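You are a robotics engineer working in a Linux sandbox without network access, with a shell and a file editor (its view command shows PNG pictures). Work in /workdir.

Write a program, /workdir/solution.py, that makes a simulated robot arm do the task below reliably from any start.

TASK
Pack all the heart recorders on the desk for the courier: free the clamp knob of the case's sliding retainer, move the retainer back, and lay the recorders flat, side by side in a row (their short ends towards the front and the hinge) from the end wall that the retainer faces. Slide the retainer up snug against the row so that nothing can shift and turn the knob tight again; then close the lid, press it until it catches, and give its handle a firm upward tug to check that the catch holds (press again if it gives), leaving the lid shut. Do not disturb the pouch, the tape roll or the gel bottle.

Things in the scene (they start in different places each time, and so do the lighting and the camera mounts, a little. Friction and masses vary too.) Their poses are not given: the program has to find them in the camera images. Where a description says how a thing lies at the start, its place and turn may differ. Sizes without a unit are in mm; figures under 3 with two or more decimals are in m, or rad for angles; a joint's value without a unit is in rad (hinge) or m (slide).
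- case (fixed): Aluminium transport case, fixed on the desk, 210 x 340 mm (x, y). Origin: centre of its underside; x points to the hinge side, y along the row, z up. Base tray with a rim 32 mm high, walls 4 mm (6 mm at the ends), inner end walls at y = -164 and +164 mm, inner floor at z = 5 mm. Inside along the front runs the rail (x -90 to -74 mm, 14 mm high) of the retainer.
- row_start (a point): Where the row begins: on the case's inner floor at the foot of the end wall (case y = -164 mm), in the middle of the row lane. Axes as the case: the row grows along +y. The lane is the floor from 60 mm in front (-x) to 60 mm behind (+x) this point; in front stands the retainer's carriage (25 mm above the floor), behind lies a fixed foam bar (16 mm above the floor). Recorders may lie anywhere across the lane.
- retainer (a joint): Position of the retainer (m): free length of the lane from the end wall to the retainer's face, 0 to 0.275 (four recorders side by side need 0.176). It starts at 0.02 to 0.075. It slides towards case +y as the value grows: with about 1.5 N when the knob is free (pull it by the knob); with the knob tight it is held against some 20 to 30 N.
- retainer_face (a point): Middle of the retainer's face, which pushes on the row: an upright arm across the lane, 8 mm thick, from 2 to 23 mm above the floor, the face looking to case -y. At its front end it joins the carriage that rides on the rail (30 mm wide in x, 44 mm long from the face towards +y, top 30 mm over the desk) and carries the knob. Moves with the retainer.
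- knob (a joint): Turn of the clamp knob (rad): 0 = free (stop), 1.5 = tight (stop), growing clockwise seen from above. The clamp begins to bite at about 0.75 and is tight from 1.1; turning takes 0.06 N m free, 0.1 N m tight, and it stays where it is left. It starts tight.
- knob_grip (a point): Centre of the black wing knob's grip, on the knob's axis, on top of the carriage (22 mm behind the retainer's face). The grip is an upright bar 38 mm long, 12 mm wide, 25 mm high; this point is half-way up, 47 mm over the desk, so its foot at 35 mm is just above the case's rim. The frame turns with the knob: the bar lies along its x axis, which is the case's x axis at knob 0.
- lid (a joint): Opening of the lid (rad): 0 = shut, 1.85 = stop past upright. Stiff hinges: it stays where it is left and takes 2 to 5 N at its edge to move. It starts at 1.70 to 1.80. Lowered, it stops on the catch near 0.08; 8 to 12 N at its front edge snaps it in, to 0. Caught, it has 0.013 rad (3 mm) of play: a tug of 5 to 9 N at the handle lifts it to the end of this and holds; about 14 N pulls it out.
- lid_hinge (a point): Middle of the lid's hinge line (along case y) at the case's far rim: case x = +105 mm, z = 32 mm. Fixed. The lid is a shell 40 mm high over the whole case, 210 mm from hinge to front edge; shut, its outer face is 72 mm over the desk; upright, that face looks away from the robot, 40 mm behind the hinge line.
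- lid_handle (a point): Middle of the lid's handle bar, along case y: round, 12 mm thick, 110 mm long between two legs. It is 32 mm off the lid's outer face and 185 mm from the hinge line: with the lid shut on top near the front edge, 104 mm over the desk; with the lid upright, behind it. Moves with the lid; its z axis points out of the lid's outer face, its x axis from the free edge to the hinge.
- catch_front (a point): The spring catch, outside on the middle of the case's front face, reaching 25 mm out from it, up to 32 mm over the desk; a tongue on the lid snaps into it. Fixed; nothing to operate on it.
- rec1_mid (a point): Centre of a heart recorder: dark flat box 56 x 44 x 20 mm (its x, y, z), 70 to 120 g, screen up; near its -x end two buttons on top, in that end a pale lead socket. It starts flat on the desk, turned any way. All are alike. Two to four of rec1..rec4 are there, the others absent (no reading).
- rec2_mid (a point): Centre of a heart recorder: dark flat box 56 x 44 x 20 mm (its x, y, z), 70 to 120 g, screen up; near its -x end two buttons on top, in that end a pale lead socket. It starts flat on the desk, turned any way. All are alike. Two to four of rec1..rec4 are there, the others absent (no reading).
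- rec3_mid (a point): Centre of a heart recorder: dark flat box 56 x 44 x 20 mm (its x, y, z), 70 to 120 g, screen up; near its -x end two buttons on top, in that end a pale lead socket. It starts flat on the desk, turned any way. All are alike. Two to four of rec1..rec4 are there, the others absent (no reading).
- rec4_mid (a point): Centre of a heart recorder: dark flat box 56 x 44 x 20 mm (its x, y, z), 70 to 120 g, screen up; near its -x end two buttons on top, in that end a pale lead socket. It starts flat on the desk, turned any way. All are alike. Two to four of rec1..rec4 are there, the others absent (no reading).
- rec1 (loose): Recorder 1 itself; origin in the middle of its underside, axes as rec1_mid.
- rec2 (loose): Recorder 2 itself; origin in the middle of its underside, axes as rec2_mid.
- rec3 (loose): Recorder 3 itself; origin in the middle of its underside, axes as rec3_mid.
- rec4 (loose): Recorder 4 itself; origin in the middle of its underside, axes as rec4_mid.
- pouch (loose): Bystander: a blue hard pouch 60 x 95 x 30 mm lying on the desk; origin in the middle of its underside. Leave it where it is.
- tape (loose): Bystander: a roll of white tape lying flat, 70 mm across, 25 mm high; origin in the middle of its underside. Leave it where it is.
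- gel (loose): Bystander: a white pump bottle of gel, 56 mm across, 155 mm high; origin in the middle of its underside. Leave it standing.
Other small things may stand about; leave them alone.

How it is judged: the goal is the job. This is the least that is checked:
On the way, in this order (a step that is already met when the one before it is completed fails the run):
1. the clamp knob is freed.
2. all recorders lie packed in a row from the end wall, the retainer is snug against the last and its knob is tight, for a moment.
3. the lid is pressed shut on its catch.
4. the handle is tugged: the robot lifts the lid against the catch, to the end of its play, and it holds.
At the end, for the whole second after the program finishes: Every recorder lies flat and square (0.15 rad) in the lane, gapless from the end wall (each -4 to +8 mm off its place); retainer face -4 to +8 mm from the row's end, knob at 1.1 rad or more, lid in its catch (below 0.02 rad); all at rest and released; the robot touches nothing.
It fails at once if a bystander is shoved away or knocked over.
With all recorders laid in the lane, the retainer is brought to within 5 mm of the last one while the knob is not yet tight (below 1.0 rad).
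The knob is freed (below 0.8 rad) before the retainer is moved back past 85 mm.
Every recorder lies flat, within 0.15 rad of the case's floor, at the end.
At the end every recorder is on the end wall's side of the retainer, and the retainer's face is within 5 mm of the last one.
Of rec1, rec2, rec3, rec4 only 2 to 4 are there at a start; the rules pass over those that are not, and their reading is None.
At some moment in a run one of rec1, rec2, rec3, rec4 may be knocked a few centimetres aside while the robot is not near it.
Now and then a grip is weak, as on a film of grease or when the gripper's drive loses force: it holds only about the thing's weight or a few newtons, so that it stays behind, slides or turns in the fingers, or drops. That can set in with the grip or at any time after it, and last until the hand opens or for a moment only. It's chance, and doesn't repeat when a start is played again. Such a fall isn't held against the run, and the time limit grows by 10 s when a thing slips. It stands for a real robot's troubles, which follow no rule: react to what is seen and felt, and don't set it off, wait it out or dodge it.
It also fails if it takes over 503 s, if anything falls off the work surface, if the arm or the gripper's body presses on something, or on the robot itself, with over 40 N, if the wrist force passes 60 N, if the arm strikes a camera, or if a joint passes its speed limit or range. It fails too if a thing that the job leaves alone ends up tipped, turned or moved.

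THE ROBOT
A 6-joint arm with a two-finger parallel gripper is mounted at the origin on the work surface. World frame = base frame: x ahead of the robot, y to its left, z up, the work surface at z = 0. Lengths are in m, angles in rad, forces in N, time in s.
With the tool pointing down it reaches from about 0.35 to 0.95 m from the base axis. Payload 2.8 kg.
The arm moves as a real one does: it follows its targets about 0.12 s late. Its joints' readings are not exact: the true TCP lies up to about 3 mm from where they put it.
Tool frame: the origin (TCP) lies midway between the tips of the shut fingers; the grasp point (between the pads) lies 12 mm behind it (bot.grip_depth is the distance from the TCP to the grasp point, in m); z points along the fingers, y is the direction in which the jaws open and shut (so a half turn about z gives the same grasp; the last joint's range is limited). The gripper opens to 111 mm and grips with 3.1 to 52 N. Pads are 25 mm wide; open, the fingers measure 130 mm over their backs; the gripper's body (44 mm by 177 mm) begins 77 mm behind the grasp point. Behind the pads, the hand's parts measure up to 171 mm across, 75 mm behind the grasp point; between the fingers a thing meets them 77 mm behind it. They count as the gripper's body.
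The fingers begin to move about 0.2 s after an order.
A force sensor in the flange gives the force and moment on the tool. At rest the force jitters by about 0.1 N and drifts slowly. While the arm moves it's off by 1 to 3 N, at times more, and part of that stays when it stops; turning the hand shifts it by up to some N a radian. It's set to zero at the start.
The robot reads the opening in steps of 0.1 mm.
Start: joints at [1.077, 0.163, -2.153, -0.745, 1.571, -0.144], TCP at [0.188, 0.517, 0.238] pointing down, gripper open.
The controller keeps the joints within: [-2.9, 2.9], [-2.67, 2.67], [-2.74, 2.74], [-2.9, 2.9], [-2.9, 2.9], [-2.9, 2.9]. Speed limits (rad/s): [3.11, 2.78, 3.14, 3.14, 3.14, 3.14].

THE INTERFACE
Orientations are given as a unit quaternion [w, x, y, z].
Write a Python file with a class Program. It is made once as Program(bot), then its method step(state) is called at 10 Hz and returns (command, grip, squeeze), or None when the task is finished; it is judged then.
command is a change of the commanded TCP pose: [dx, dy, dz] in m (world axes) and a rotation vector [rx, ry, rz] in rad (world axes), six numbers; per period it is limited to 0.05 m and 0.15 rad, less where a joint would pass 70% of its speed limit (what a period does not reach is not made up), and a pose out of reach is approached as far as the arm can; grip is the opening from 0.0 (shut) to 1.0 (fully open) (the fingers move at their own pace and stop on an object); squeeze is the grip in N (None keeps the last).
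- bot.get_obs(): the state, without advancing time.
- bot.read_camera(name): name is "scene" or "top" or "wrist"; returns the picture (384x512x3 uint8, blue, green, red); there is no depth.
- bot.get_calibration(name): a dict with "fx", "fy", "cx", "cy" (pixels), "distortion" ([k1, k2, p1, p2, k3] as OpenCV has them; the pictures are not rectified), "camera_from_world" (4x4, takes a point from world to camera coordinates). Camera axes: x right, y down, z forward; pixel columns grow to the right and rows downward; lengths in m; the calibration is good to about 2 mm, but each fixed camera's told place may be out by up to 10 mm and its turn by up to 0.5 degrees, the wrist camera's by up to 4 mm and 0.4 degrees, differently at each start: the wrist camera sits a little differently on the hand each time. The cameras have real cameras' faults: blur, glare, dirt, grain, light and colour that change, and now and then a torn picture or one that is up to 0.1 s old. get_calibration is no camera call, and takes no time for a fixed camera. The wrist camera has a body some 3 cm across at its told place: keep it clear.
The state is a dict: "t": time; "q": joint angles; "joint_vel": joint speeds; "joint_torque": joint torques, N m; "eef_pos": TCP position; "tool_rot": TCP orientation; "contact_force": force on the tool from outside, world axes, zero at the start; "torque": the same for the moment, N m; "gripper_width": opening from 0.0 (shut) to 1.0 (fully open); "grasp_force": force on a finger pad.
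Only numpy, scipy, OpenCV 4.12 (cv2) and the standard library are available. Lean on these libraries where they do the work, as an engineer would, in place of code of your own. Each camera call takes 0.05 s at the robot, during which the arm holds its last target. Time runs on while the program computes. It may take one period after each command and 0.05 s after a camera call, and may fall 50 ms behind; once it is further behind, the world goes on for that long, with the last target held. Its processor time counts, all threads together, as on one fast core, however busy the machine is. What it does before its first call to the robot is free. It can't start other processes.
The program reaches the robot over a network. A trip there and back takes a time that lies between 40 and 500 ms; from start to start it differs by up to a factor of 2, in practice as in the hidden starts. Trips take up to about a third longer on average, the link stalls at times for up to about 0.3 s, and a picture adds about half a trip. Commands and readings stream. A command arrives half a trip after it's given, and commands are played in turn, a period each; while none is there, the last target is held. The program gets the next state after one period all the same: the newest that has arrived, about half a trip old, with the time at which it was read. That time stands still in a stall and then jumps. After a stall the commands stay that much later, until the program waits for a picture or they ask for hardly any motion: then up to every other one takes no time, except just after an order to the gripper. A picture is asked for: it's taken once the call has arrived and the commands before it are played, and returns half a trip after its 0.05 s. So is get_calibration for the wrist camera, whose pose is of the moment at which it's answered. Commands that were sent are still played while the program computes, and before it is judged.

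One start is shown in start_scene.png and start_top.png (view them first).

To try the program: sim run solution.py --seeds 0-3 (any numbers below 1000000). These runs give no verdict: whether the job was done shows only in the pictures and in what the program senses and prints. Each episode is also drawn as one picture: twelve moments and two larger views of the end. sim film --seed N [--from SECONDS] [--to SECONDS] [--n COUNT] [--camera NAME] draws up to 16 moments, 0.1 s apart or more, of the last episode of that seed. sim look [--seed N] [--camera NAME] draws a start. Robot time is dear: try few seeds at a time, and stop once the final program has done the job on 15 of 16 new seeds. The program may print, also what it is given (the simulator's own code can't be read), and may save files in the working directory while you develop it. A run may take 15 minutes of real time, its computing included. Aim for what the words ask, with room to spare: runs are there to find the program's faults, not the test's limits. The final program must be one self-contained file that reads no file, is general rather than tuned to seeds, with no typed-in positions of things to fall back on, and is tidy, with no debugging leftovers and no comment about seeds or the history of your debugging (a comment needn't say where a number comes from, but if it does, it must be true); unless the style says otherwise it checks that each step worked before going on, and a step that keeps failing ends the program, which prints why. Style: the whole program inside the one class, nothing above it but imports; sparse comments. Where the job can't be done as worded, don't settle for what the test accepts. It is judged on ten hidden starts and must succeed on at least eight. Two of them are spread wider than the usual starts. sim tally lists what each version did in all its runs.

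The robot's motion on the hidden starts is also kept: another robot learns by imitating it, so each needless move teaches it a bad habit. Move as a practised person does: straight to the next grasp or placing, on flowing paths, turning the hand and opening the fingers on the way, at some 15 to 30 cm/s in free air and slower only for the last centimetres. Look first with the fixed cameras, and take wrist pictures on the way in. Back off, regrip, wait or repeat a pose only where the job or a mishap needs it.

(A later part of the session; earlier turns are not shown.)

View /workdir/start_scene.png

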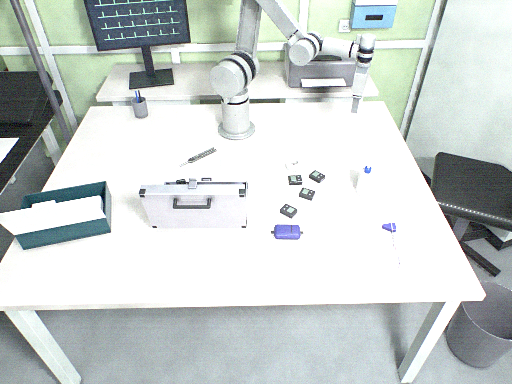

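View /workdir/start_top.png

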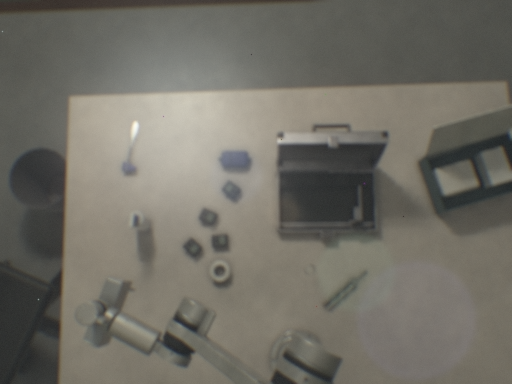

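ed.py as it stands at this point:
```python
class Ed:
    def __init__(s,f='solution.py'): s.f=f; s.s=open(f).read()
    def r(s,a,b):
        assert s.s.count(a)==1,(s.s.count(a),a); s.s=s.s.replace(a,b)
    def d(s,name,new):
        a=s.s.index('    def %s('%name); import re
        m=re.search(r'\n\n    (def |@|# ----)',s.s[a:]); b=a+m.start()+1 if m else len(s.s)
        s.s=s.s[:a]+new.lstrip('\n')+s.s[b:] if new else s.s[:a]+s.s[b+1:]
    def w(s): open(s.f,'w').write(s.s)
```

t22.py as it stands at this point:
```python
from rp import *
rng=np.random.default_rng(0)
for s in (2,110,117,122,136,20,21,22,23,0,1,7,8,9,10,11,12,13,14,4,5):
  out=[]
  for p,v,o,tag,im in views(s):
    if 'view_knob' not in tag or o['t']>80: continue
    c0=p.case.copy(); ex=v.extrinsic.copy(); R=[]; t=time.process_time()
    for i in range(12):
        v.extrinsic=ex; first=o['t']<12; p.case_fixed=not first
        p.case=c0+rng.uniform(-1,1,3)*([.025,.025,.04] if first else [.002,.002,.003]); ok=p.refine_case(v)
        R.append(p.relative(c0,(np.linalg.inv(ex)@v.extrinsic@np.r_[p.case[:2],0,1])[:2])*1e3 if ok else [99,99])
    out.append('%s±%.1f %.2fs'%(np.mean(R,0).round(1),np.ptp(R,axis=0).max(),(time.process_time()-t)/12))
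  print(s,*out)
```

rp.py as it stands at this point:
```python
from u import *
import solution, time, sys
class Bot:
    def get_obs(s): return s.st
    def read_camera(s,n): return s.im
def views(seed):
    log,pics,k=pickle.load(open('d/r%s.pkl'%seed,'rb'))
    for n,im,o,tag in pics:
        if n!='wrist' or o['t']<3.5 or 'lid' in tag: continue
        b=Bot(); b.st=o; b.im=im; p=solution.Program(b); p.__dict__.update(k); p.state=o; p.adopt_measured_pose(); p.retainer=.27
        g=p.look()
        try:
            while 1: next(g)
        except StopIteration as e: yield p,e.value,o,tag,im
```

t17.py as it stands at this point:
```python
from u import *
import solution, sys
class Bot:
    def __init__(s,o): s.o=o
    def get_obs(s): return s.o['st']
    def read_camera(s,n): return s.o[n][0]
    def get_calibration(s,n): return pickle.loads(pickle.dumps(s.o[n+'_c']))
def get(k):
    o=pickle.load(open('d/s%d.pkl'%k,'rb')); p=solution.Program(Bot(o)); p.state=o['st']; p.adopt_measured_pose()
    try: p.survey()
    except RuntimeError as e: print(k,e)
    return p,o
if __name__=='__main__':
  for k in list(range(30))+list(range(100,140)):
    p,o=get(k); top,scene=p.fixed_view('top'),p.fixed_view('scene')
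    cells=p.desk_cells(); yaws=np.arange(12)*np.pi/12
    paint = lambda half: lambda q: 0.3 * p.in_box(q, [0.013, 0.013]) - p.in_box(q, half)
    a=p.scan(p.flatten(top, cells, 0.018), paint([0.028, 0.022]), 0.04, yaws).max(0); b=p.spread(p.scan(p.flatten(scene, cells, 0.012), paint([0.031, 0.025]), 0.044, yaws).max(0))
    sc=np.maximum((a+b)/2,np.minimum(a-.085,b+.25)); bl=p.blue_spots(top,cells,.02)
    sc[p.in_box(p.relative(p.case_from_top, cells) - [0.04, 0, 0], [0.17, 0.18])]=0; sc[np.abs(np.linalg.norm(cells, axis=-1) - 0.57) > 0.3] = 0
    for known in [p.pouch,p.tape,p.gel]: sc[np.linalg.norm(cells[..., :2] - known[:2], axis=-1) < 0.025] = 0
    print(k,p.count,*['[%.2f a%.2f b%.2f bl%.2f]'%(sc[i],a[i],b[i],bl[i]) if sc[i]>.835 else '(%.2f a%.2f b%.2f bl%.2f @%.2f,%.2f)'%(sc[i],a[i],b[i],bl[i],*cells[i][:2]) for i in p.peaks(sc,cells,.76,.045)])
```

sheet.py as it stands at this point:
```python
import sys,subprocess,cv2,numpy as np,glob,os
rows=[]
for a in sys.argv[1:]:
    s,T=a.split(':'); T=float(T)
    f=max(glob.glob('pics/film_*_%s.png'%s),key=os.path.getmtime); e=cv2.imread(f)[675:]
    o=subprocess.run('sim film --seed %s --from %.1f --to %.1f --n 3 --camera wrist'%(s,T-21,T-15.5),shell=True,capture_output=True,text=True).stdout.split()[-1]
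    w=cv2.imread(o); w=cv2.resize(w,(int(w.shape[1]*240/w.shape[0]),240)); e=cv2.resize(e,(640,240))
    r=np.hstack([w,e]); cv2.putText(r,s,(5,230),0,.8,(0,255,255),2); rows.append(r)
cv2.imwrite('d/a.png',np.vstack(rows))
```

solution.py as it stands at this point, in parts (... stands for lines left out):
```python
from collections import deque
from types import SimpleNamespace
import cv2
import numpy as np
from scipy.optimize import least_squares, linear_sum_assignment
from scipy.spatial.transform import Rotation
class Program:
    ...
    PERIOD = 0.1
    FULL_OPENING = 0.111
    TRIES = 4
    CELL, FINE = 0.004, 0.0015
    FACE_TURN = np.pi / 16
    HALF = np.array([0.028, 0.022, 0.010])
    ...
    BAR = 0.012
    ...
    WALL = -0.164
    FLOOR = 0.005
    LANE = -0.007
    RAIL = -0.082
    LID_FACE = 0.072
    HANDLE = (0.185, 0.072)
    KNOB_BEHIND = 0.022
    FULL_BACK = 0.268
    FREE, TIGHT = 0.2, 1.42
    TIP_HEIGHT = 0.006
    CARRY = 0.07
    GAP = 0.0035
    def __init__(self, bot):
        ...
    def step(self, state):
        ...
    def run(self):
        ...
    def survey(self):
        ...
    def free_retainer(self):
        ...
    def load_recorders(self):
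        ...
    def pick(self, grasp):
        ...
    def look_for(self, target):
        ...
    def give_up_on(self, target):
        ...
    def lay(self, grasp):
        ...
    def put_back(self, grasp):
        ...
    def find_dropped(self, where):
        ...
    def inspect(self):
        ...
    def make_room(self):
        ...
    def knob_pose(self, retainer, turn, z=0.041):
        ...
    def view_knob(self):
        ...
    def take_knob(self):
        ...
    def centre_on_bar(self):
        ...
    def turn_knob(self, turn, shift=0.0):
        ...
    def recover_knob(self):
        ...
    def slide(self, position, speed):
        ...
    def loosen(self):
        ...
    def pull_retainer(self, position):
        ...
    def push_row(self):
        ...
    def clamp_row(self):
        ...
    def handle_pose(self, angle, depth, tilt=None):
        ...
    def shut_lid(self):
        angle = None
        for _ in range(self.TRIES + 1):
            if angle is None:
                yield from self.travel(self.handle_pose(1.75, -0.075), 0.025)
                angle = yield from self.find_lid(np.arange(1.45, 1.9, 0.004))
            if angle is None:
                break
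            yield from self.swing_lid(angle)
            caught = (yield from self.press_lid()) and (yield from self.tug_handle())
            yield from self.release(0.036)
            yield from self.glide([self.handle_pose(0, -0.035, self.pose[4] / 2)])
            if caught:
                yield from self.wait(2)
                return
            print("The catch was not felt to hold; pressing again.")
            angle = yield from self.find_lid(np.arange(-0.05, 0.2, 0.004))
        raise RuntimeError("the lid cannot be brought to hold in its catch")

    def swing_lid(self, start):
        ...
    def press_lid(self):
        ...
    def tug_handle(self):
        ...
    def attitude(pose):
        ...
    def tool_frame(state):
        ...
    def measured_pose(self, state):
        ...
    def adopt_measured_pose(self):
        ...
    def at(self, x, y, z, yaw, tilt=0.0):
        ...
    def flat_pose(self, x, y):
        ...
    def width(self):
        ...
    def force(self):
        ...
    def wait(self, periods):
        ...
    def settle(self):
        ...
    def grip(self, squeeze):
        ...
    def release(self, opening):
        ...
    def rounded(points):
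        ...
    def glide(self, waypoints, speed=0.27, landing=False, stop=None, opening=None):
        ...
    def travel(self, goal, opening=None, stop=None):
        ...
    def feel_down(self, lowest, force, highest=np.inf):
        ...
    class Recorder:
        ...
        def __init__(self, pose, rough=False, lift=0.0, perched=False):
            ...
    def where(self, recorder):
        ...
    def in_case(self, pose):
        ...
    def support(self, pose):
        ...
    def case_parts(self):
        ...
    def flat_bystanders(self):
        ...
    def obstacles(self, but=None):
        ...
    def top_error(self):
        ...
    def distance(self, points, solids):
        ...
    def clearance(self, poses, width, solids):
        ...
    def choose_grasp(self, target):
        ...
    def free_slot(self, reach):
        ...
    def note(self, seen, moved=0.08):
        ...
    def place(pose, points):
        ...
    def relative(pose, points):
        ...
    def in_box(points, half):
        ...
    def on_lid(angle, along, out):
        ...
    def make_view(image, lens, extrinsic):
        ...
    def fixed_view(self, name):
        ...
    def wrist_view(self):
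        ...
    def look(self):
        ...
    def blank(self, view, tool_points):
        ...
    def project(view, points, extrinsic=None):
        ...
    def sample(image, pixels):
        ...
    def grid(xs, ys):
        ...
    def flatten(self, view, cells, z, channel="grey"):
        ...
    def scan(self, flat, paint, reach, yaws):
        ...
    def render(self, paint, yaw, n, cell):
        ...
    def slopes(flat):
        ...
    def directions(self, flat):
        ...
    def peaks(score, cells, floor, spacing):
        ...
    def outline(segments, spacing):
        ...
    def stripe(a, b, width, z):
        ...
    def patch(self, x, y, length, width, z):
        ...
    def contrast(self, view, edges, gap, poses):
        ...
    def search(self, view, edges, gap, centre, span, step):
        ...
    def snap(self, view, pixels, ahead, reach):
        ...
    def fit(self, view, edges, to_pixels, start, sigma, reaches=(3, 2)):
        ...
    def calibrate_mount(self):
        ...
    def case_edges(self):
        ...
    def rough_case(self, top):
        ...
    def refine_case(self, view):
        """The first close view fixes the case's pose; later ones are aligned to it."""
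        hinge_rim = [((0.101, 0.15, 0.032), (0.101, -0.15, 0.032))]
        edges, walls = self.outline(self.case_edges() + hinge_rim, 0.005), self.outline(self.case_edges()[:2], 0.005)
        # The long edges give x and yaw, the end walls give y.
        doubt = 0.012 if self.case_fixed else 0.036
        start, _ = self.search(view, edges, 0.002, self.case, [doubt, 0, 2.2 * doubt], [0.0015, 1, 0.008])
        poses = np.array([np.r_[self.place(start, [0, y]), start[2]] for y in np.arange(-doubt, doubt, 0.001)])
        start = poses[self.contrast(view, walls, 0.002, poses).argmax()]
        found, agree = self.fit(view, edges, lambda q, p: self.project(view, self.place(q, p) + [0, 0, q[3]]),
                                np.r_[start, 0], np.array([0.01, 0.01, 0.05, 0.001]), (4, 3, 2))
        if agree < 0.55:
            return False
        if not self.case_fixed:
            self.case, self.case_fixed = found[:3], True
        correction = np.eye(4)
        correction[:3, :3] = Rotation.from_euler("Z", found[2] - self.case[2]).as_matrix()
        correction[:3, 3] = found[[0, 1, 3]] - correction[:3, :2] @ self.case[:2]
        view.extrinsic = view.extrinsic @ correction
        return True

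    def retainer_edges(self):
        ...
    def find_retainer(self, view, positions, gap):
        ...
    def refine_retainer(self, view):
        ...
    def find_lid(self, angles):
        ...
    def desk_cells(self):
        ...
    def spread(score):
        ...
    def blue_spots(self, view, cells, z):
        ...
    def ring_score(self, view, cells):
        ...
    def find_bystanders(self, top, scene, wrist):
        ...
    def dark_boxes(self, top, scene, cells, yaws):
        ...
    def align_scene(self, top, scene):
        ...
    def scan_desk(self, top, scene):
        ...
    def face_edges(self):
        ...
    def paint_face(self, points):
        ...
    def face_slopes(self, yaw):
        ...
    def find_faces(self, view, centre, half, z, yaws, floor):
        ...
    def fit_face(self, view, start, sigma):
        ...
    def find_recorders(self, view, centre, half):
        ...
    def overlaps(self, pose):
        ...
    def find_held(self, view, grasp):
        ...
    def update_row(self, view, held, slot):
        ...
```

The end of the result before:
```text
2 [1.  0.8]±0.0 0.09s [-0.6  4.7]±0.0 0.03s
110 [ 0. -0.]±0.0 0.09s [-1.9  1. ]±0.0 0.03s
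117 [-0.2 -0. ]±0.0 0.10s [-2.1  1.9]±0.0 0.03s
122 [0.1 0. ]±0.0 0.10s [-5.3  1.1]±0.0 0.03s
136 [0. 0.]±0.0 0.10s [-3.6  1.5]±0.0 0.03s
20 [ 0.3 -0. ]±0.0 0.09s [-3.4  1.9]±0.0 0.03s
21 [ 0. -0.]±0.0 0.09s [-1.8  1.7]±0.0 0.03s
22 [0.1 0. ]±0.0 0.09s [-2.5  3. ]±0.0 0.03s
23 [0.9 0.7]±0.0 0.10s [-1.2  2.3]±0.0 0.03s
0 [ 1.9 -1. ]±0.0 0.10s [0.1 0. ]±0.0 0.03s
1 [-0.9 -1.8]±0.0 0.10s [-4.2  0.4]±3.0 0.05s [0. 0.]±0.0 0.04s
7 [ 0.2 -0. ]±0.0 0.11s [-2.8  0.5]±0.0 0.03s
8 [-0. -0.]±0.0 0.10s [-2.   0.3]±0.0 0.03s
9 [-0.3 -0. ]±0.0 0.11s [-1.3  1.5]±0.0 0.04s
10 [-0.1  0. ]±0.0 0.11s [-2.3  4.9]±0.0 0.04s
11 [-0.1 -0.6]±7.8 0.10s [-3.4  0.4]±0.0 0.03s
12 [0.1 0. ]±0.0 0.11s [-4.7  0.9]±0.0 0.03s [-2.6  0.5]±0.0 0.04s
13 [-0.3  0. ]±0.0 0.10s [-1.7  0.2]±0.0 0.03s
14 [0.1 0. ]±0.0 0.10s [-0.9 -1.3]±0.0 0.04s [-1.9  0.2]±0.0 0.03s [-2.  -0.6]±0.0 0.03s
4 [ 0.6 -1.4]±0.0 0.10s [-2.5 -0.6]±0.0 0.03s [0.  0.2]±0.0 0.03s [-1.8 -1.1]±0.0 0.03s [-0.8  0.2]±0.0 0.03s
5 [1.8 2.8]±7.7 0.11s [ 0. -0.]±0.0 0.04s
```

```bash
cd /workdir && python3 - <<'E'
from ed import Ed
e=Ed()
e.r('''        doubt = 0.012 if self.case_fixed else 0.036
        start, _ = self.search(view, edges, 0.002, self.case, [doubt, 0, 2.2 * doubt], [0.0015, 1, 0.008])
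        poses = np.array([np.r_[self.place(start, [0, y]), start[2]] for y in np.arange(-doubt, doubt, 0.001)])
        start = poses[self.contrast(view, walls, 0.002, poses).argmax()]
''','''        start = self.case
        for doubt in (0.012,) if self.case_fixed else (0.036, 0.018):
            start, _ = self.search(view, edges, 0.002, start, [doubt, 0, 2.2 * doubt], [0.0015, 1, 0.008])
            poses = np.array([np.r_[self.place(start, [0, y]), start[2]] for y in np.arange(-doubt, doubt, 0.001)])
            start = poses[self.contrast(view, walls, 0.002, poses).argmax()]
''')
e.w()
E
sed -i 's/range(12)/range(25)/; s/\/12))/\/25))/' t22.py; python3 t22.py;  awk 'length>120' solution.py
```

```text
2 [1.  0.8]±0.0 0.11s [-0.6  4.7]±0.0 0.04s
110 [ 0. -0.]±0.0 0.12s [-1.9  1. ]±0.0 0.03s
117 [-0.2 -0. ]±0.0 0.12s [-2.1  1.9]±0.0 0.04s
122 [0.1 0. ]±0.0 0.13s [-5.3  1.1]±0.0 0.03s
136 [0. 0.]±0.0 0.12s [-3.6  1.5]±0.0 0.03s
20 [ 0.3 -0. ]±0.0 0.11s [-3.4  1.9]±0.0 0.03s
21 [ 0. -0.]±0.0 0.12s [-1.8  1.7]±0.0 0.03s
22 [0.1 0. ]±0.0 0.13s [-2.5  3. ]±0.0 0.03s
23 [0.9 0.7]±0.0 0.13s [-1.2  2.3]±0.0 0.03s
0 [ 1.9 -1. ]±0.0 0.13s [0.1 0. ]±0.0 0.04s
1 [-0.9 -1.8]±0.0 0.13s [-4.2  0.2]±3.1 0.05s [0. 0.]±0.0 0.04s
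7 [ 0.2 -0. ]±0.0 0.12s [-2.8  0.5]±0.0 0.03s
8 [-0. -0.]±0.0 0.12s [-2.   0.3]±0.0 0.03s
9 [-0.3 -0. ]±0.0 0.13s [-1.3  1.5]±0.0 0.03s
10 [-0.1  0. ]±0.0 0.12s [-2.3  4.9]±0.0 0.03s
11 [3.8 5.4]±99.6 0.12s [-3.4  0.4]±0.0 0.04s
12 [0.1 0. ]±0.0 0.13s [-4.7  0.9]±0.0 0.04s [-2.6  0.5]±0.0 0.04s
13 [-0.3  0. ]±0.0 0.12s [-1.7  0.2]±0.0 0.03s
14 [0.1 0. ]±0.0 0.12s [-0.9 -1.3]±0.0 0.03s [-1.9  0.3]±3.4 0.04s [-2.  -0.6]±0.0 0.04s
4 [ 0.6 -1.4]±0.0 0.12s [-2.5 -0.6]±0.0 0.03s [0.  0.2]±0.0 0.03s [-1.8 -1.1]±0.0 0.03s [-0.8  0.2]±0.0 0.03s
5 [2.5 2.8]±0.0 0.13s [ 0. -0.]±0.0 0.04s
```

```bash
cd /workdir && cat > t24.py <<'E'
from rp import *
rng=np.random.default_rng(1)
for p,v,o,tag,im in views(11):
    if 'view_knob' not in tag: continue
    c0=p.case.copy(); ex=v.extrinsic.copy(); S=p.search; L=[]
    def sp(*a): r=S(*a); L.append((((r[0]-c0)*1e3).round(),round(r[1],2))); return r
    p.search=sp
    for i in range(80):
        v.extrinsic=ex; p.case_fixed=False; L.clear(); d=rng.uniform(-1,1,3)*[.025,.025,.04]; p.case=c0+d; ok=p.refine_case(v)
        if not ok or np.linalg.norm((p.case-c0)[:2])>.002: print((d*1e3).round(),L,ok,((p.case-c0)*1e3).round())
    cv2.imwrite('d/a.png',cv2.resize(im,None,fx=2,fy=2)); break
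E
python3 t24.py
```

View /workdir/d/a.png

```text
[16. -5.  4.] [(array([  1.,  -5., -76.]), np.float64(0.18)), (array([  1.,  -5., -76.]), np.float64(0.18))] True [-1. -8. -9.]
[-20.   7. -10.] [(array([-54.,   7.,  -2.]), np.float64(0.19)), (array([-54.,   6.,  -2.]), np.float64(0.19))] False [-20.   7. -10.]
[ 23.  -5. -16.] [(array([  1.,  -5., -72.]), np.float64(0.18)), (array([  1.,  -4., -72.]), np.float64(0.18))] True [-1. -8. -8.]
[-16.  -5. -21.] [(array([  1.,  -5., -77.]), np.float64(0.18)), (array([  1.,  -4., -77.]), np.float64(0.18))] False [-16.  -5. -21.]
```

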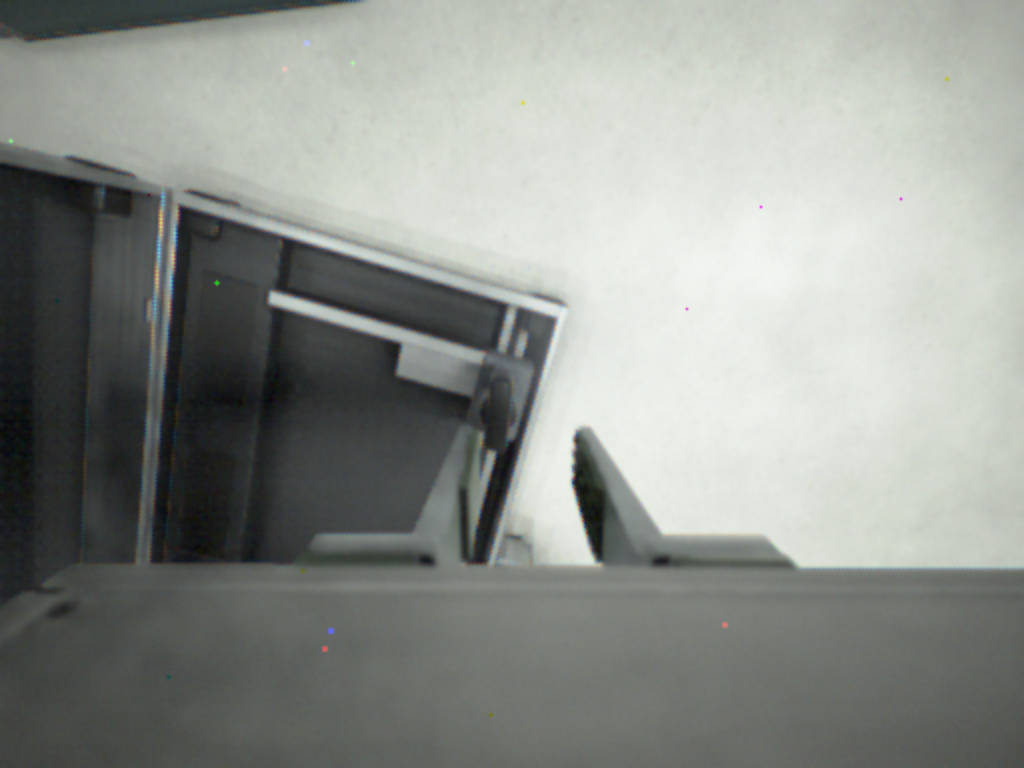

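```bash
cd /workdir && python3 - <<'E'
from ed import Ed
e=Ed()
a=e.s.index("        # The long edges give x and yaw"); b=e.s.index("        found, agree = self.fit(view, edges, lambda q, p")
e.s=e.s[:a]+'''        start, doubt = self.case, 0.012 if self.case_fixed else 0.045
        if not self.case_fixed:
            start, _ = self.search(view, edges[::2], 0.003, start, [0.033, 0.033, 0.075], [0.003, 0.003, 0.015])
        # Shadows and the rail's groove resemble the edges, so y and x each get a search of their own.
        poses = np.array([np.r_[self.place(start, [0, y]), start[2]] for y in np.arange(-doubt, doubt, 0.001)])
        start = poses[self.contrast(view, walls, 0.002, poses).argmax()]
        start, _ = self.search(view, edges, 0.002, start, [0.012, 0.002, 0.024], [0.0015, 0.002, 0.008])
'''+e.s[b:]
e.w()
E
python3 t22.py; python3 t24.py; awk 'length>120' solution.py
```

```text
2 [1.  0.8]±0.0 0.36s [-0.6  4.7]±0.0 0.05s
110 [ 0. -0.]±0.0 0.32s [-1.9  1. ]±0.0 0.05s
117 [-0.2 -0. ]±0.0 0.34s [-2.1  1.9]±0.0 0.05s
122 [0.1 0. ]±0.0 0.38s [-5.3  1.1]±0.0 0.05s
136 [0. 0.]±0.0 0.37s [-3.6  1.5]±0.0 0.05s
20 [ 0.3 -0. ]±0.0 0.37s [-3.4  1.9]±0.0 0.06s
21 [ 0. -0.]±0.0 0.37s [-1.8  1.7]±0.0 0.05s
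22 [0.1 0. ]±0.0 0.36s [-2.5  3. ]±0.0 0.05s
23 [0.9 0.7]±0.0 0.35s [-1.2  2.3]±0.0 0.06s
0 [ 1.9 -1. ]±0.0 0.38s [0.1 0. ]±0.0 0.06s
1 [-0.9 -1.8]±0.0 0.31s [-4.2  0.6]±3.1 0.07s [0. 0.]±0.0 0.05s
7 [ 0.2 -0. ]±0.0 0.31s [-2.8  0.5]±0.0 0.05s
8 [-0. -0.]±0.0 0.30s [-2.   0.3]±0.0 0.04s
9 [-0.3 -0. ]±0.0 0.30s [-1.3  1.5]±0.0 0.05s
10 [-0.1  0. ]±0.0 0.28s [-2.3  4.9]±0.0 0.06s
11 [-0.2  0.1]±0.0 0.33s [-3.4  0.4]±0.0 0.05s
12 [0.1 0. ]±0.0 0.33s [-4.7  0.9]±0.0 0.06s [-2.6  0.5]±0.0 0.05s
13 [-0.3  0. ]±0.0 0.33s [-1.7  0.2]±0.0 0.06s
14 [0.1 0. ]±0.0 0.33s [-0.9 -1.3]±0.0 0.05s [-1.9  0.3]±3.4 0.05s [-2.  -0.6]±0.0 0.05s
4 [ 0.6 -1.4]±0.0 0.33s [-2.5 -0.6]±0.0 0.05s [0.  0.2]±0.0 0.05s [-1.8 -1.1]±0.0 0.05s [-0.8  0.2]±0.0 0.05s
5 [2.5 2.8]±0.0 0.33s [ 0. -0.]±0.0 0.06s
```

```bash
cd /workdir && cat > t25.py <<'E'
from rp import *
import t17
for s in (2,110,117,122,136,20,21,22,23,0,1,7,8,9,10,12):
    out=[]
    for p,v,o,tag,im in views(s):
        if 'view_knob' not in tag: continue
        p.case_fixed=True; p.refine_case(v); y=np.arange(.008,.28,.001)
        sc=p.contrast(v,p.retainer_edges(),.003,np.array([p.flat_pose(0,a) for a in y])); i=sc.argmax()
        out.append('ret %.2f/%.2f'%(sc[i],sc[abs(y-y[i])>.006].max()))
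    log,pics,k=pickle.load(open('d/r%s.pkl'%s,'rb'))
    n,im,o,tag=[x for x in pics if 'find_lid' in x[3]][0]; b=Bot(); b.st=o; b.im=im; p=solution.Program(b); p.__dict__.update(k); p.state=o; p.adopt_measured_pose()
    g=p.look()
    try:
        while 1: next(g)
    except StopIteration as e: v=e.value
    bar=p.outline(p.stripe((0,-.045),(0,.045),-.012,0),.004); A=np.arange(1.45,1.9,.004)
    sc=np.array([p.contrast(v,bar+np.r_[p.on_lid(a,.185,.072),0,0,0],.003,p.case[None])[0] for a in A]); i=sc.argmax()
    print(s,*out,'lid %.2f %.2f/%.2f'%(A[i],sc[i],sc[abs(A-A[i])>.03].max()))
R=[]
for k in list(range(30))+list(range(100,140)):
    o=pickle.load(open('d/s%d.pkl'%k,'rb')); p=solution.Program(t17.Bot(o)); S=p.search; L=[]
    def sp(*a): r=S(*a); L.append(r[1]); return r
    p.search=sp; c=p.rough_case(p.fixed_view('top')); R.append([*L,*c])
R=np.array(R); print(R.min(0),R.max(0))
E
python3 t25.py
```

```text
2 ret 1.00/0.27 ret 1.00/0.32 lid 1.73 0.96/0.15
110 ret 1.00/0.57 ret 1.00/0.39 lid 1.71 1.00/0.27
117 ret 1.00/0.45 ret 1.00/0.36 lid 1.77 1.00/0.26
122 ret 1.00/0.18 ret 1.00/0.28 lid 1.77 0.95/0.34
136 ret 1.00/0.32 ret 1.00/0.34 lid 1.77 0.92/0.76
20 ret 1.00/0.46 ret 1.00/0.36 lid 1.71 0.98/0.55
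21 ret 1.00/0.31 ret 1.00/0.44 lid 1.74 1.00/0.41
22 ret 1.00/0.36 ret 1.00/0.34 lid 1.77 0.99/0.52
23 ret 1.00/0.14 ret 1.00/0.30 lid 1.73 1.00/0.18
0 ret 1.00/0.23 ret 1.00/0.24 lid 1.77 0.98/0.45
1 ret 1.00/0.40 ret 1.00/0.32 ret 1.00/0.37 lid 1.77 0.98/0.52
7 ret 1.00/0.32 ret 1.00/0.30 lid 1.71 1.00/0.29
8 ret 1.00/0.48 ret 1.00/0.28 lid 1.74 0.99/0.48
9 ret 1.00/0.21 ret 1.00/0.24 lid 1.79 0.64/0.42
10 ret 1.00/0.27 ret 1.00/0.26 lid 1.77 0.97/0.56
12 ret 1.00/0.76 ret 1.00/0.49 ret 1.00/0.46 ret 1.00/0.46 lid 1.76 1.00/0.60
[ 0.8044  0.5075  0.459  -0.252  -0.125 ] [ 0.98    0.7871  0.54   -0.027   0.14  ]
```

```bash
cd /workdir && sed -i 's/np.arange(1.45, 1.9, 0.004)/np.arange(1.6, 1.9, 0.004)/' solution.py && python3 - <<'E'
import ast,re
s=open('solution.py').read(); t=ast.parse(s); print([type(n).__name__ for n in t.body])
c=t.body[-1]
for n in c.body:
    names=[n.name] if isinstance(n,(ast.FunctionDef,ast.ClassDef)) else [x.id for x in ast.walk(n) if isinstance(x,ast.Name) and isinstance(x.ctx,ast.Store)]
    for m in names:
        if len(re.findall(r'\b%s\b'%m,s))<2: print('unused',m)
    if isinstance(n,ast.FunctionDef):
        st={x.id for x in ast.walk(n) if isinstance(x,ast.Name) and isinstance(x.ctx,ast.Store)}|{a.arg for a in n.args.args}; ld={x.id for x in ast.walk(n) if isinstance(x,ast.Name) and isinstance(x.ctx,ast.Load)}
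        if st-ld-{'_','self'}: print(n.name,st-ld)
E
grep -n '#' solution.py; sed -n 14,105p solution.py; md5sum solution.py; sim run solution.py --seeds 200-207 | tee d/out2.txt | grep -v drawn
```

```text
['ImportFrom', 'ImportFrom', 'Import', 'Import', 'ImportFrom', 'ImportFrom', 'ClassDef']
22:    # Thickness of the knob's grip and of the lid's handle.
24:    # In the case's frame.
66:    # ---- The job ----
112:            # Strays in the case go first, then whatever is easiest to reach.
178:        # Stopping a little short keeps the slot and its neighbour in view.
236:    # ---- The retainer ----
335:    # ---- The lid ----
403:                # Seat the lid again before letting go.
414:    # ---- Motion ----
515:                # Brake along the path.
570:    # ---- Planning ----
685:    # ---- Pictures ----
735:        # The controller does not make up for motion it had to cut short.
806:    # ---- Edge models ----
876:    # ---- Finding things ----
919:        # Shadows and the rail's groove resemble the edges, so y and x each get a search of their own.
996:        # The gel bottle is found by its blue collar, at the height where the views meet.
1064:        # Many things in the case look like the screen; the buttons must show too.
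1079:            # Glare can wash out a face, so less is asked of one that lies where it was left.
1114:            # It may have swung about the line between the pads.
    """

    PERIOD = 0.1
    FULL_OPENING = 0.111
    TRIES = 4
    CELL, FINE = 0.004, 0.0015
    FACE_TURN = np.pi / 16
    HALF = np.array([0.028, 0.022, 0.010])
    # Thickness of the knob's grip and of the lid's handle.
    BAR = 0.012
    # In the case's frame.
    WALL = -0.164
    FLOOR = 0.005
    LANE = -0.007
    RAIL = -0.082
    LID_FACE = 0.072
    HANDLE = (0.185, 0.072)
    KNOB_BEHIND = 0.022
    FULL_BACK = 0.268
    FREE, TIGHT = 0.2, 1.42
    TIP_HEIGHT = 0.006
    CARRY = 0.07
    GAP = 0.0035

    def __init__(self, bot):
        self.bot = bot
        self.state = self.pose = self.rotation = None
        self.opening, self.squeeze = self.FULL_OPENING, 10.0
        self.knob = 1.3
        self.tare, self.scene_fix = np.zeros(3), np.eye(4)
        self.loose, self.row, self.missed, self.phantoms = [], [], [], []
        self.holding = self.case_fixed = False
        self.faces = [self.face_slopes(i * self.FACE_TURN) for i in range(32)]
        self.job = self.run()

    def step(self, state):
        self.state = state
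        if self.pose is None:
            self.adopt_measured_pose()
        try:
            goal = np.array(next(self.job), float)
        except StopIteration:
            print("Done: recorders packed and clamped, lid caught and tugged.")
            return None
        except RuntimeError as reason:
            print("Stopped:", reason)
            return None
        rotation = self.attitude(goal)
        command = np.r_[goal[:3] - self.pose[:3], (rotation * self.rotation.inv()).as_rotvec()]
        self.pose, self.rotation = goal, rotation
        return command, self.opening / self.FULL_OPENING, self.squeeze

    # ---- The job ----

    def run(self):
        self.survey()
        yield from self.free_retainer()
        for _ in range(2 * self.TRIES):
            yield from self.load_recorders()
            yield from self.inspect()
            if not self.loose and (yield from self.clamp_row()):
                break
        else:
            raise RuntimeError("the recorders could not be brought into a clamped row")
        yield from self.shut_lid()

    def survey(self):
        asked = self.bot.get_obs()["t"]
        self.lens = self.bot.get_calibration("wrist")
        self.lag = round((self.bot.get_obs()["t"] - asked) / self.PERIOD) + 3
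        self.mount = self.lens["camera_from_world"] @ self.tool_frame(self.bot.get_obs())
        wrist = self.calibrate_mount()
        for _ in range(self.TRIES):
            top, scene = self.fixed_view("top"), self.fixed_view("scene")
            case = self.rough_case(top)
            if case is None:
                continue
            self.case = self.case_from_top = case
            self.retainer = self.find_retainer(top, np.arange(0.01, 0.09, 0.002), 0.005)
            self.align_scene(top, scene)
            self.find_bystanders(top, scene, wrist)
            self.loose = self.scan_desk(top, scene)
            if len(self.loose) >= 2:
                break
        if not self.loose:
            raise RuntimeError("the fixed cameras do not show the open case and the recorders")
        self.first_seen = [r.pose[:2] for r in self.loose]
        self.count = len(self.loose)

    def free_retainer(self):
        yield from self.view_knob()
        needed = sum(2 * self.choose_grasp(r).reach + self.GAP for r in self.loose)
6b63d34594e0fe3b4954a82b1617ff77  solution.py
seed 200: ran (75.87 s, 1.38 s of it while the program computed)
  peaks (forces smoothed over 0.04 s; joint_speed as a share of its limit): {'wrist_N': 34.04, 'joint_speed': 0.53}
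  printed:
    3 recorders clamped, the retainer at 130 mm.
    The catch held a tug of 9.6 N.
    Done: recorders packed and clamped, lid caught and tugged.
seed 201: ran (94.27 s, 1.89 s of it while the program computed)
  peaks (forces smoothed over 0.04 s; joint_speed as a share of its limit): {'wrist_N': 30.05, 'joint_speed': 0.46}
  printed:
    A recorder slipped out of the fingers.
    3 recorders clamped, the retainer at 131 mm.
    The catch held a tug of 9.4 N.
    Done: recorders packed and clamped, lid caught and tugged.
seed 202: ran (81.68 s, 1.68 s of it while the program computed)
  peaks (forces smoothed over 0.04 s; joint_speed as a share of its limit): {'wrist_N': 22.25, 'joint_speed': 0.52}
  printed:
    3 recorders clamped, the retainer at 130 mm.
    The catch held a tug of 9.5 N.
    Done: recorders packed and clamped, lid caught and tugged.
seed 203: ran (93.98 s, 1.49 s of it while the program computed)
  peaks (forces smoothed over 0.04 s; joint_speed as a share of its limit): {'wrist_N': 23.01, 'joint_speed': 0.48}
  printed:
    4 recorders clamped, the retainer at 175 mm.
    The catch held a tug of 8.5 N.
    Done: recorders packed and clamped, lid caught and tugged.
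seed 204: ran (88.7 s, 1.66 s of it while the program computed)
  peaks (forces smoothed over 0.04 s; joint_speed as a share of its limit): {'wrist_N': 24.74, 'joint_speed': 0.52}
  printed:
    3 recorders clamped, the retainer at 130 mm.
    The catch held a tug of 8.9 N.
    Done: recorders packed and clamped, lid caught and tugged.
seed 205: ran (91.11 s, 1.8 s of it while the program computed)
  peaks (forces smoothed over 0.04 s; joint_speed as a share of its limit): {'wrist_N': 22.57, 'joint_speed': 0.48}
  printed:
    4 recorders clamped, the retainer at 174 mm.
    The catch held a tug of 8.1 N.
    Done: recorders packed and clamped, lid caught and tugged.
seed 206: ran (83.92 s, 1.52 s of it while the program computed)
  peaks (forces smoothed over 0.04 s; joint_speed as a share of its limit): {'wrist_N': 22.15, 'joint_speed': 0.47}
  printed:
    4 recorders clamped, the retainer at 174 mm.
    The catch held a tug of 8.7 N.
    Done: recorders packed and clamped, lid caught and tugged.
seed 207: ran (75.9 s, 1.21 s of it while the program computed)
  peaks (forces smoothed over 0.04 s; joint_speed as a share of its limit): {'wrist_N': 24.32, 'joint_speed': 0.48}
  printed:
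    The knob did not follow the hand; taking it again.
    2 recorders clamped, the retainer at 87 mm.
    The catch held a tug of 8.3 N.
    Done: recorders packed and clamped, lid caught and tugged.
8 run
```

```bash
cd /workdir && md5sum solution.py; sim tally | tail -3; python3 sheet.py 200:75.9 201:94.3 202:81.7 203:94 204:88.7 205:91.1 206:83.9 207:75.9 && cp d/a.png d/sheet3.png
```

View /workdir/d/sheet3.png

```text
6b63d34594e0fe3b4954a82b1617ff77  solution.py
version 16, dev.py: 4 runs, on seeds 110,117,122,136; peak wrist force 46 N, highest fall 0 mm, largest shift of a thing to be left alone 0 mm
version 17, dev.py: 4 runs, on seeds 2,23,110,136; peak wrist force 31 N, highest fall 0 mm, largest shift of a thing to be left alone 0 mm
version 18, solution.py as it stands: 8 runs, on seeds 200-207; peak wrist force 34 N, highest fall 0 mm, largest shift of a thing to be left alone 0 mm
```

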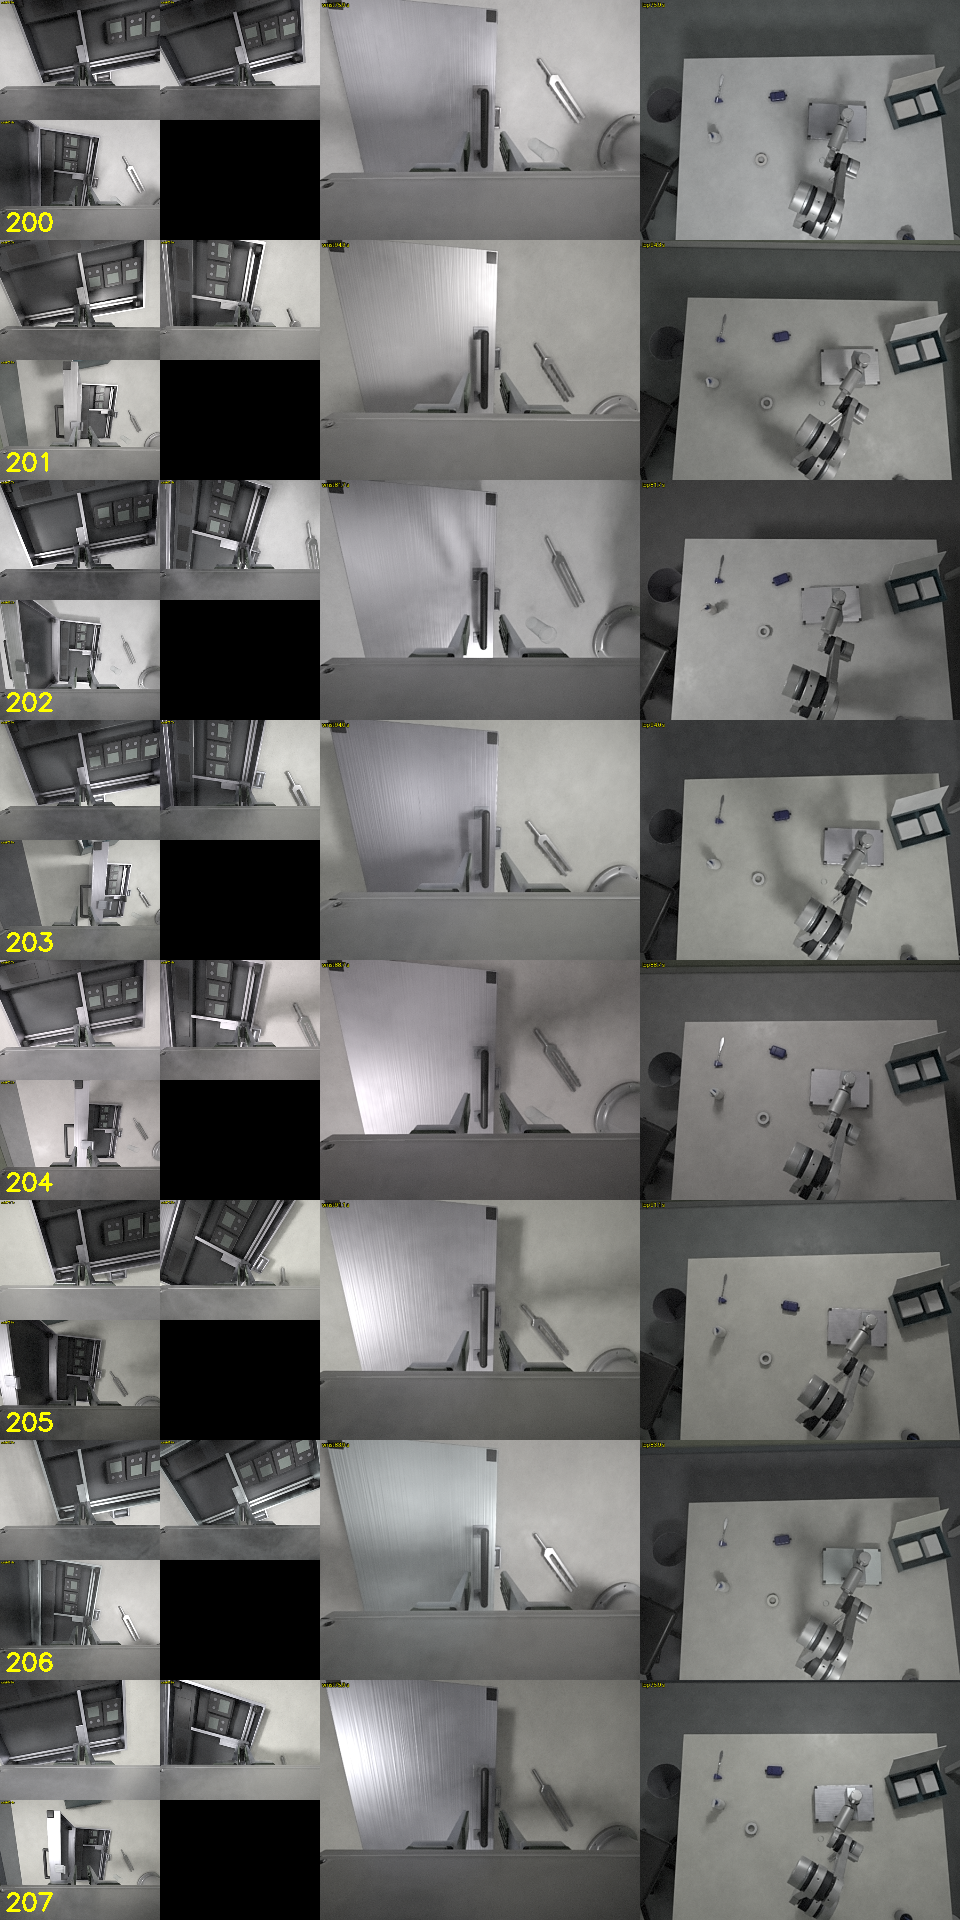

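```bash
cd /workdir && sim run solution.py --seeds 208-215 | tee d/out4.txt | grep -v drawn; python3 sheet.py $(awk '/^seed [0-9]+: ran/{gsub(/[:(]/,""); if($4>30) printf "%s:%s ",$2,$4}' d/out4.txt) && cp d/a.png d/sheet4.png; sim tally | tail -1; cp $(sim film --seed 207 --from 8 --to 56 --n 16 --camera wrist | awk '{print $NF}') d/k207.png
```

View /workdir/d/sheet4.png

View /workdir/d/k207.png

```text
seed 208: ran (93.62 s, 2.18 s of it while the program computed)
  peaks (forces smoothed over 0.04 s; joint_speed as a share of its limit): {'wrist_N': 26.83, 'joint_speed': 0.52}
  printed:
    A recorder slipped out of the fingers.
    4 recorders clamped, the retainer at 175 mm.
    The catch held a tug of 10.8 N.
    Done: recorders packed and clamped, lid caught and tugged.
seed 209: ran (85.67 s, 1.74 s of it while the program computed)
  peaks (forces smoothed over 0.04 s; joint_speed as a share of its limit): {'wrist_N': 22.71, 'joint_speed': 0.55}
  printed:
    4 recorders clamped, the retainer at 174 mm.
    The catch held a tug of 10.3 N.
    Done: recorders packed and clamped, lid caught and tugged.
seed 210: ran (65.44 s, 1.04 s of it while the program computed)
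  peaks (forces smoothed over 0.04 s; joint_speed as a share of its limit): {'wrist_N': 23.05, 'joint_speed': 0.53}
  printed:
    2 recorders clamped, the retainer at 87 mm.
    The catch held a tug of 11.0 N.
    Done: recorders packed and clamped, lid caught and tugged.
seed 211: ran (77.11 s, 1.43 s of it while the program computed)
  peaks (forces smoothed over 0.04 s; joint_speed as a share of its limit): {'wrist_N': 22.6, 'joint_speed': 0.49}
  printed:
    3 recorders clamped, the retainer at 130 mm.
    The catch held a tug of 9.5 N.
    Done: recorders packed and clamped, lid caught and tugged.
seed 212: ran (86.96 s, 1.48 s of it while the program computed)
  peaks (forces smoothed over 0.04 s; joint_speed as a share of its limit): {'wrist_N': 22.4, 'joint_speed': 0.44}
  printed:
    3 recorders clamped, the retainer at 129 mm.
    The catch held a tug of 8.9 N.
    Done: recorders packed and clamped, lid caught and tugged.
seed 213: ran (101.39 s, 1.88 s of it while the program computed)
  peaks (forces smoothed over 0.04 s; joint_speed as a share of its limit): {'wrist_N': 31.18, 'joint_speed': 0.54}
  printed:
    A recorder slipped out of the fingers.
    4 recorders clamped, the retainer at 175 mm.
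    The catch held a tug of 7.3 N.
    Done: recorders packed and clamped, lid caught and tugged.
seed 214: ran (81.31 s, 1.52 s of it while the program computed)
  peaks (forces smoothed over 0.04 s; joint_speed as a share of its limit): {'wrist_N': 23.75, 'joint_speed': 0.49}
  printed:
    3 recorders clamped, the retainer at 130 mm.
    The catch held a tug of 8.2 N.
    Done: recorders packed and clamped, lid caught and tugged.
seed 215: ran (109.54 s, 2.07 s of it while the program computed)
  peaks (forces smoothed over 0.04 s; joint_speed as a share of its limit): {'wrist_N': 22.98, 'joint_speed': 0.49}
  printed:
    4 recorders clamped, the retainer at 173 mm.
    The catch held a tug of 7.8 N.
    Done: recorders packed and clamped, lid caught and tugged.
8 run
version 18, solution.py as it stands: 16 runs, on seeds 200-215; peak wrist force 34 N, highest fall 0 mm, largest shift of a thing to be left alone 0 mm
```

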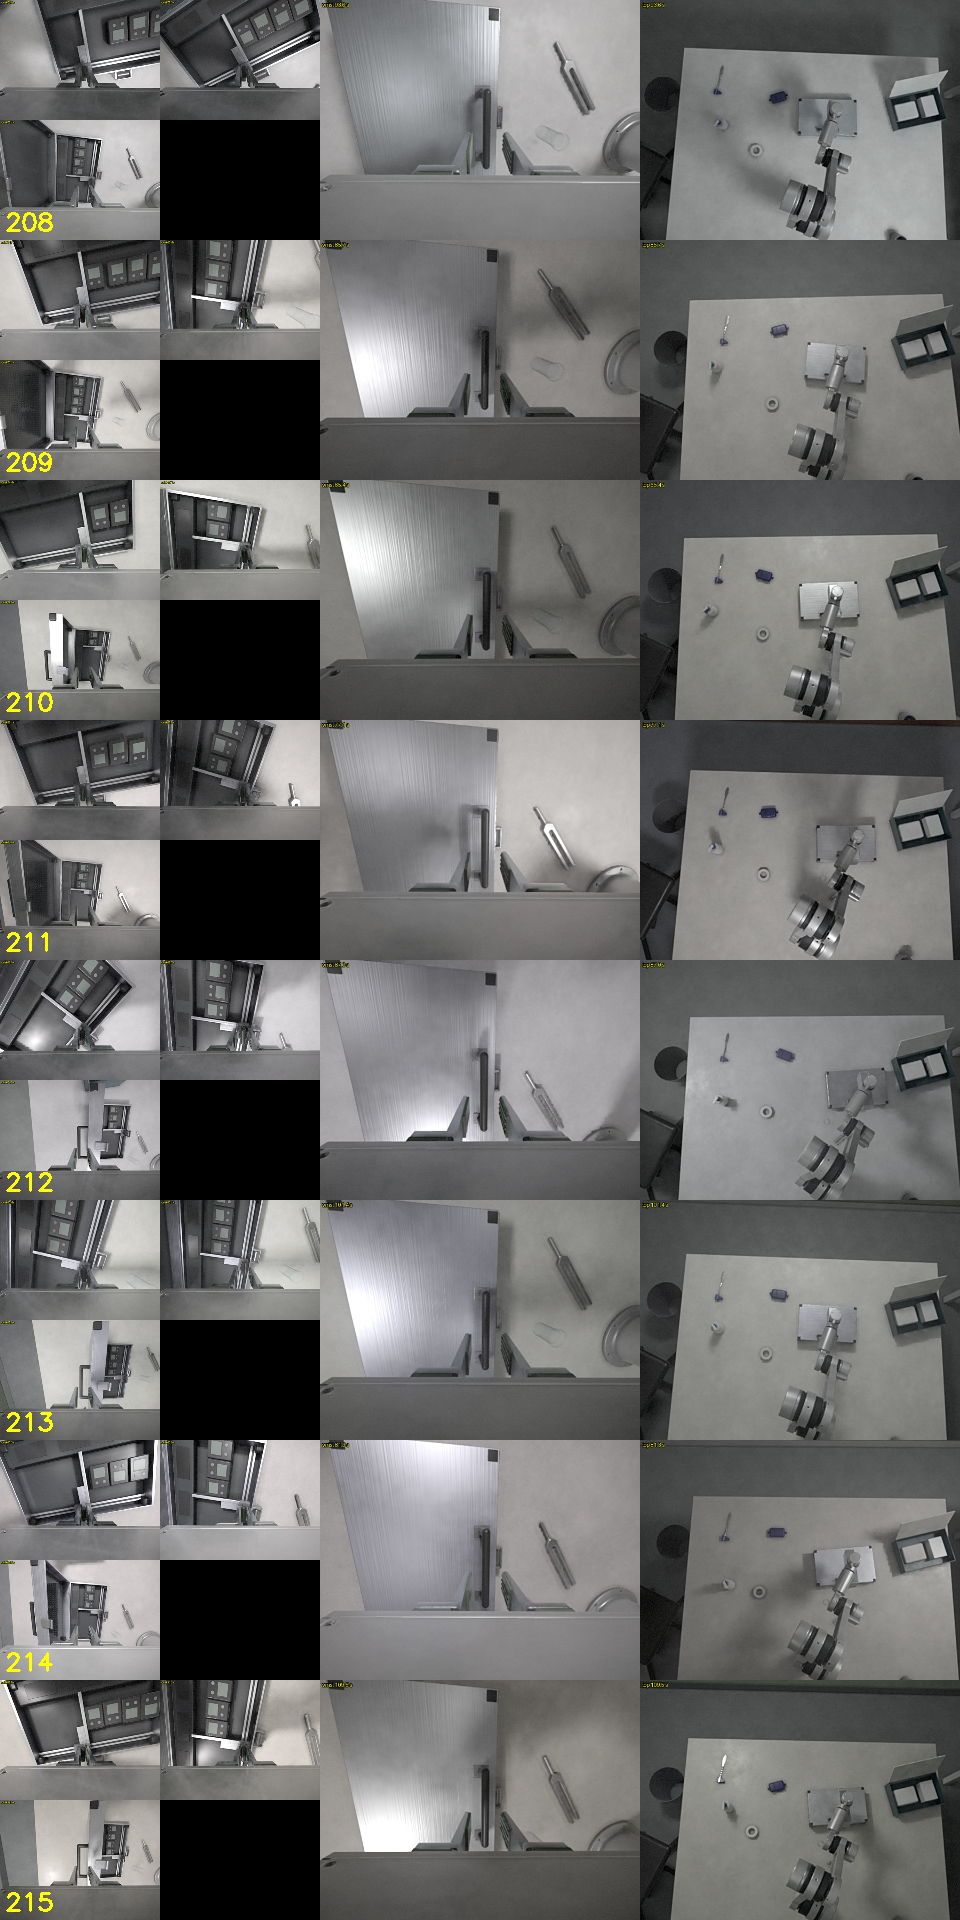

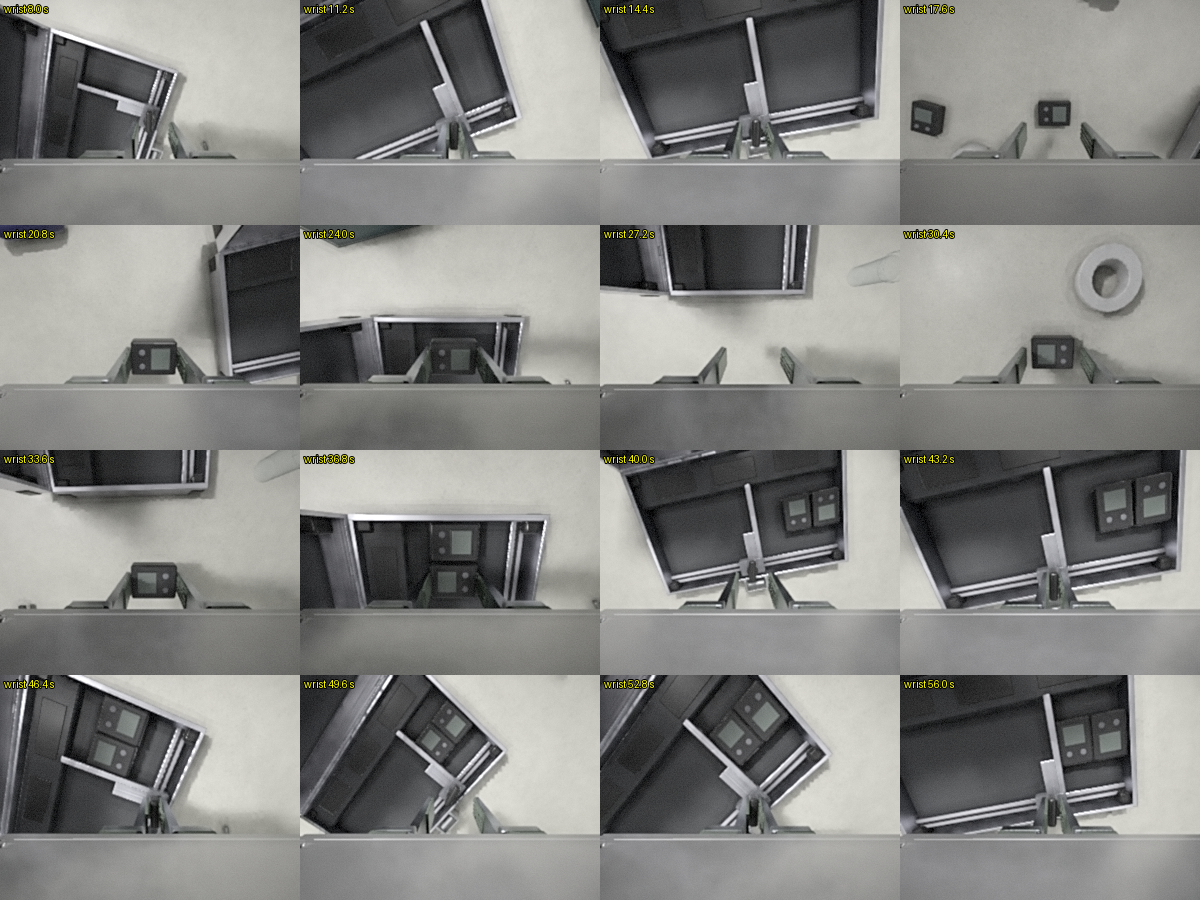

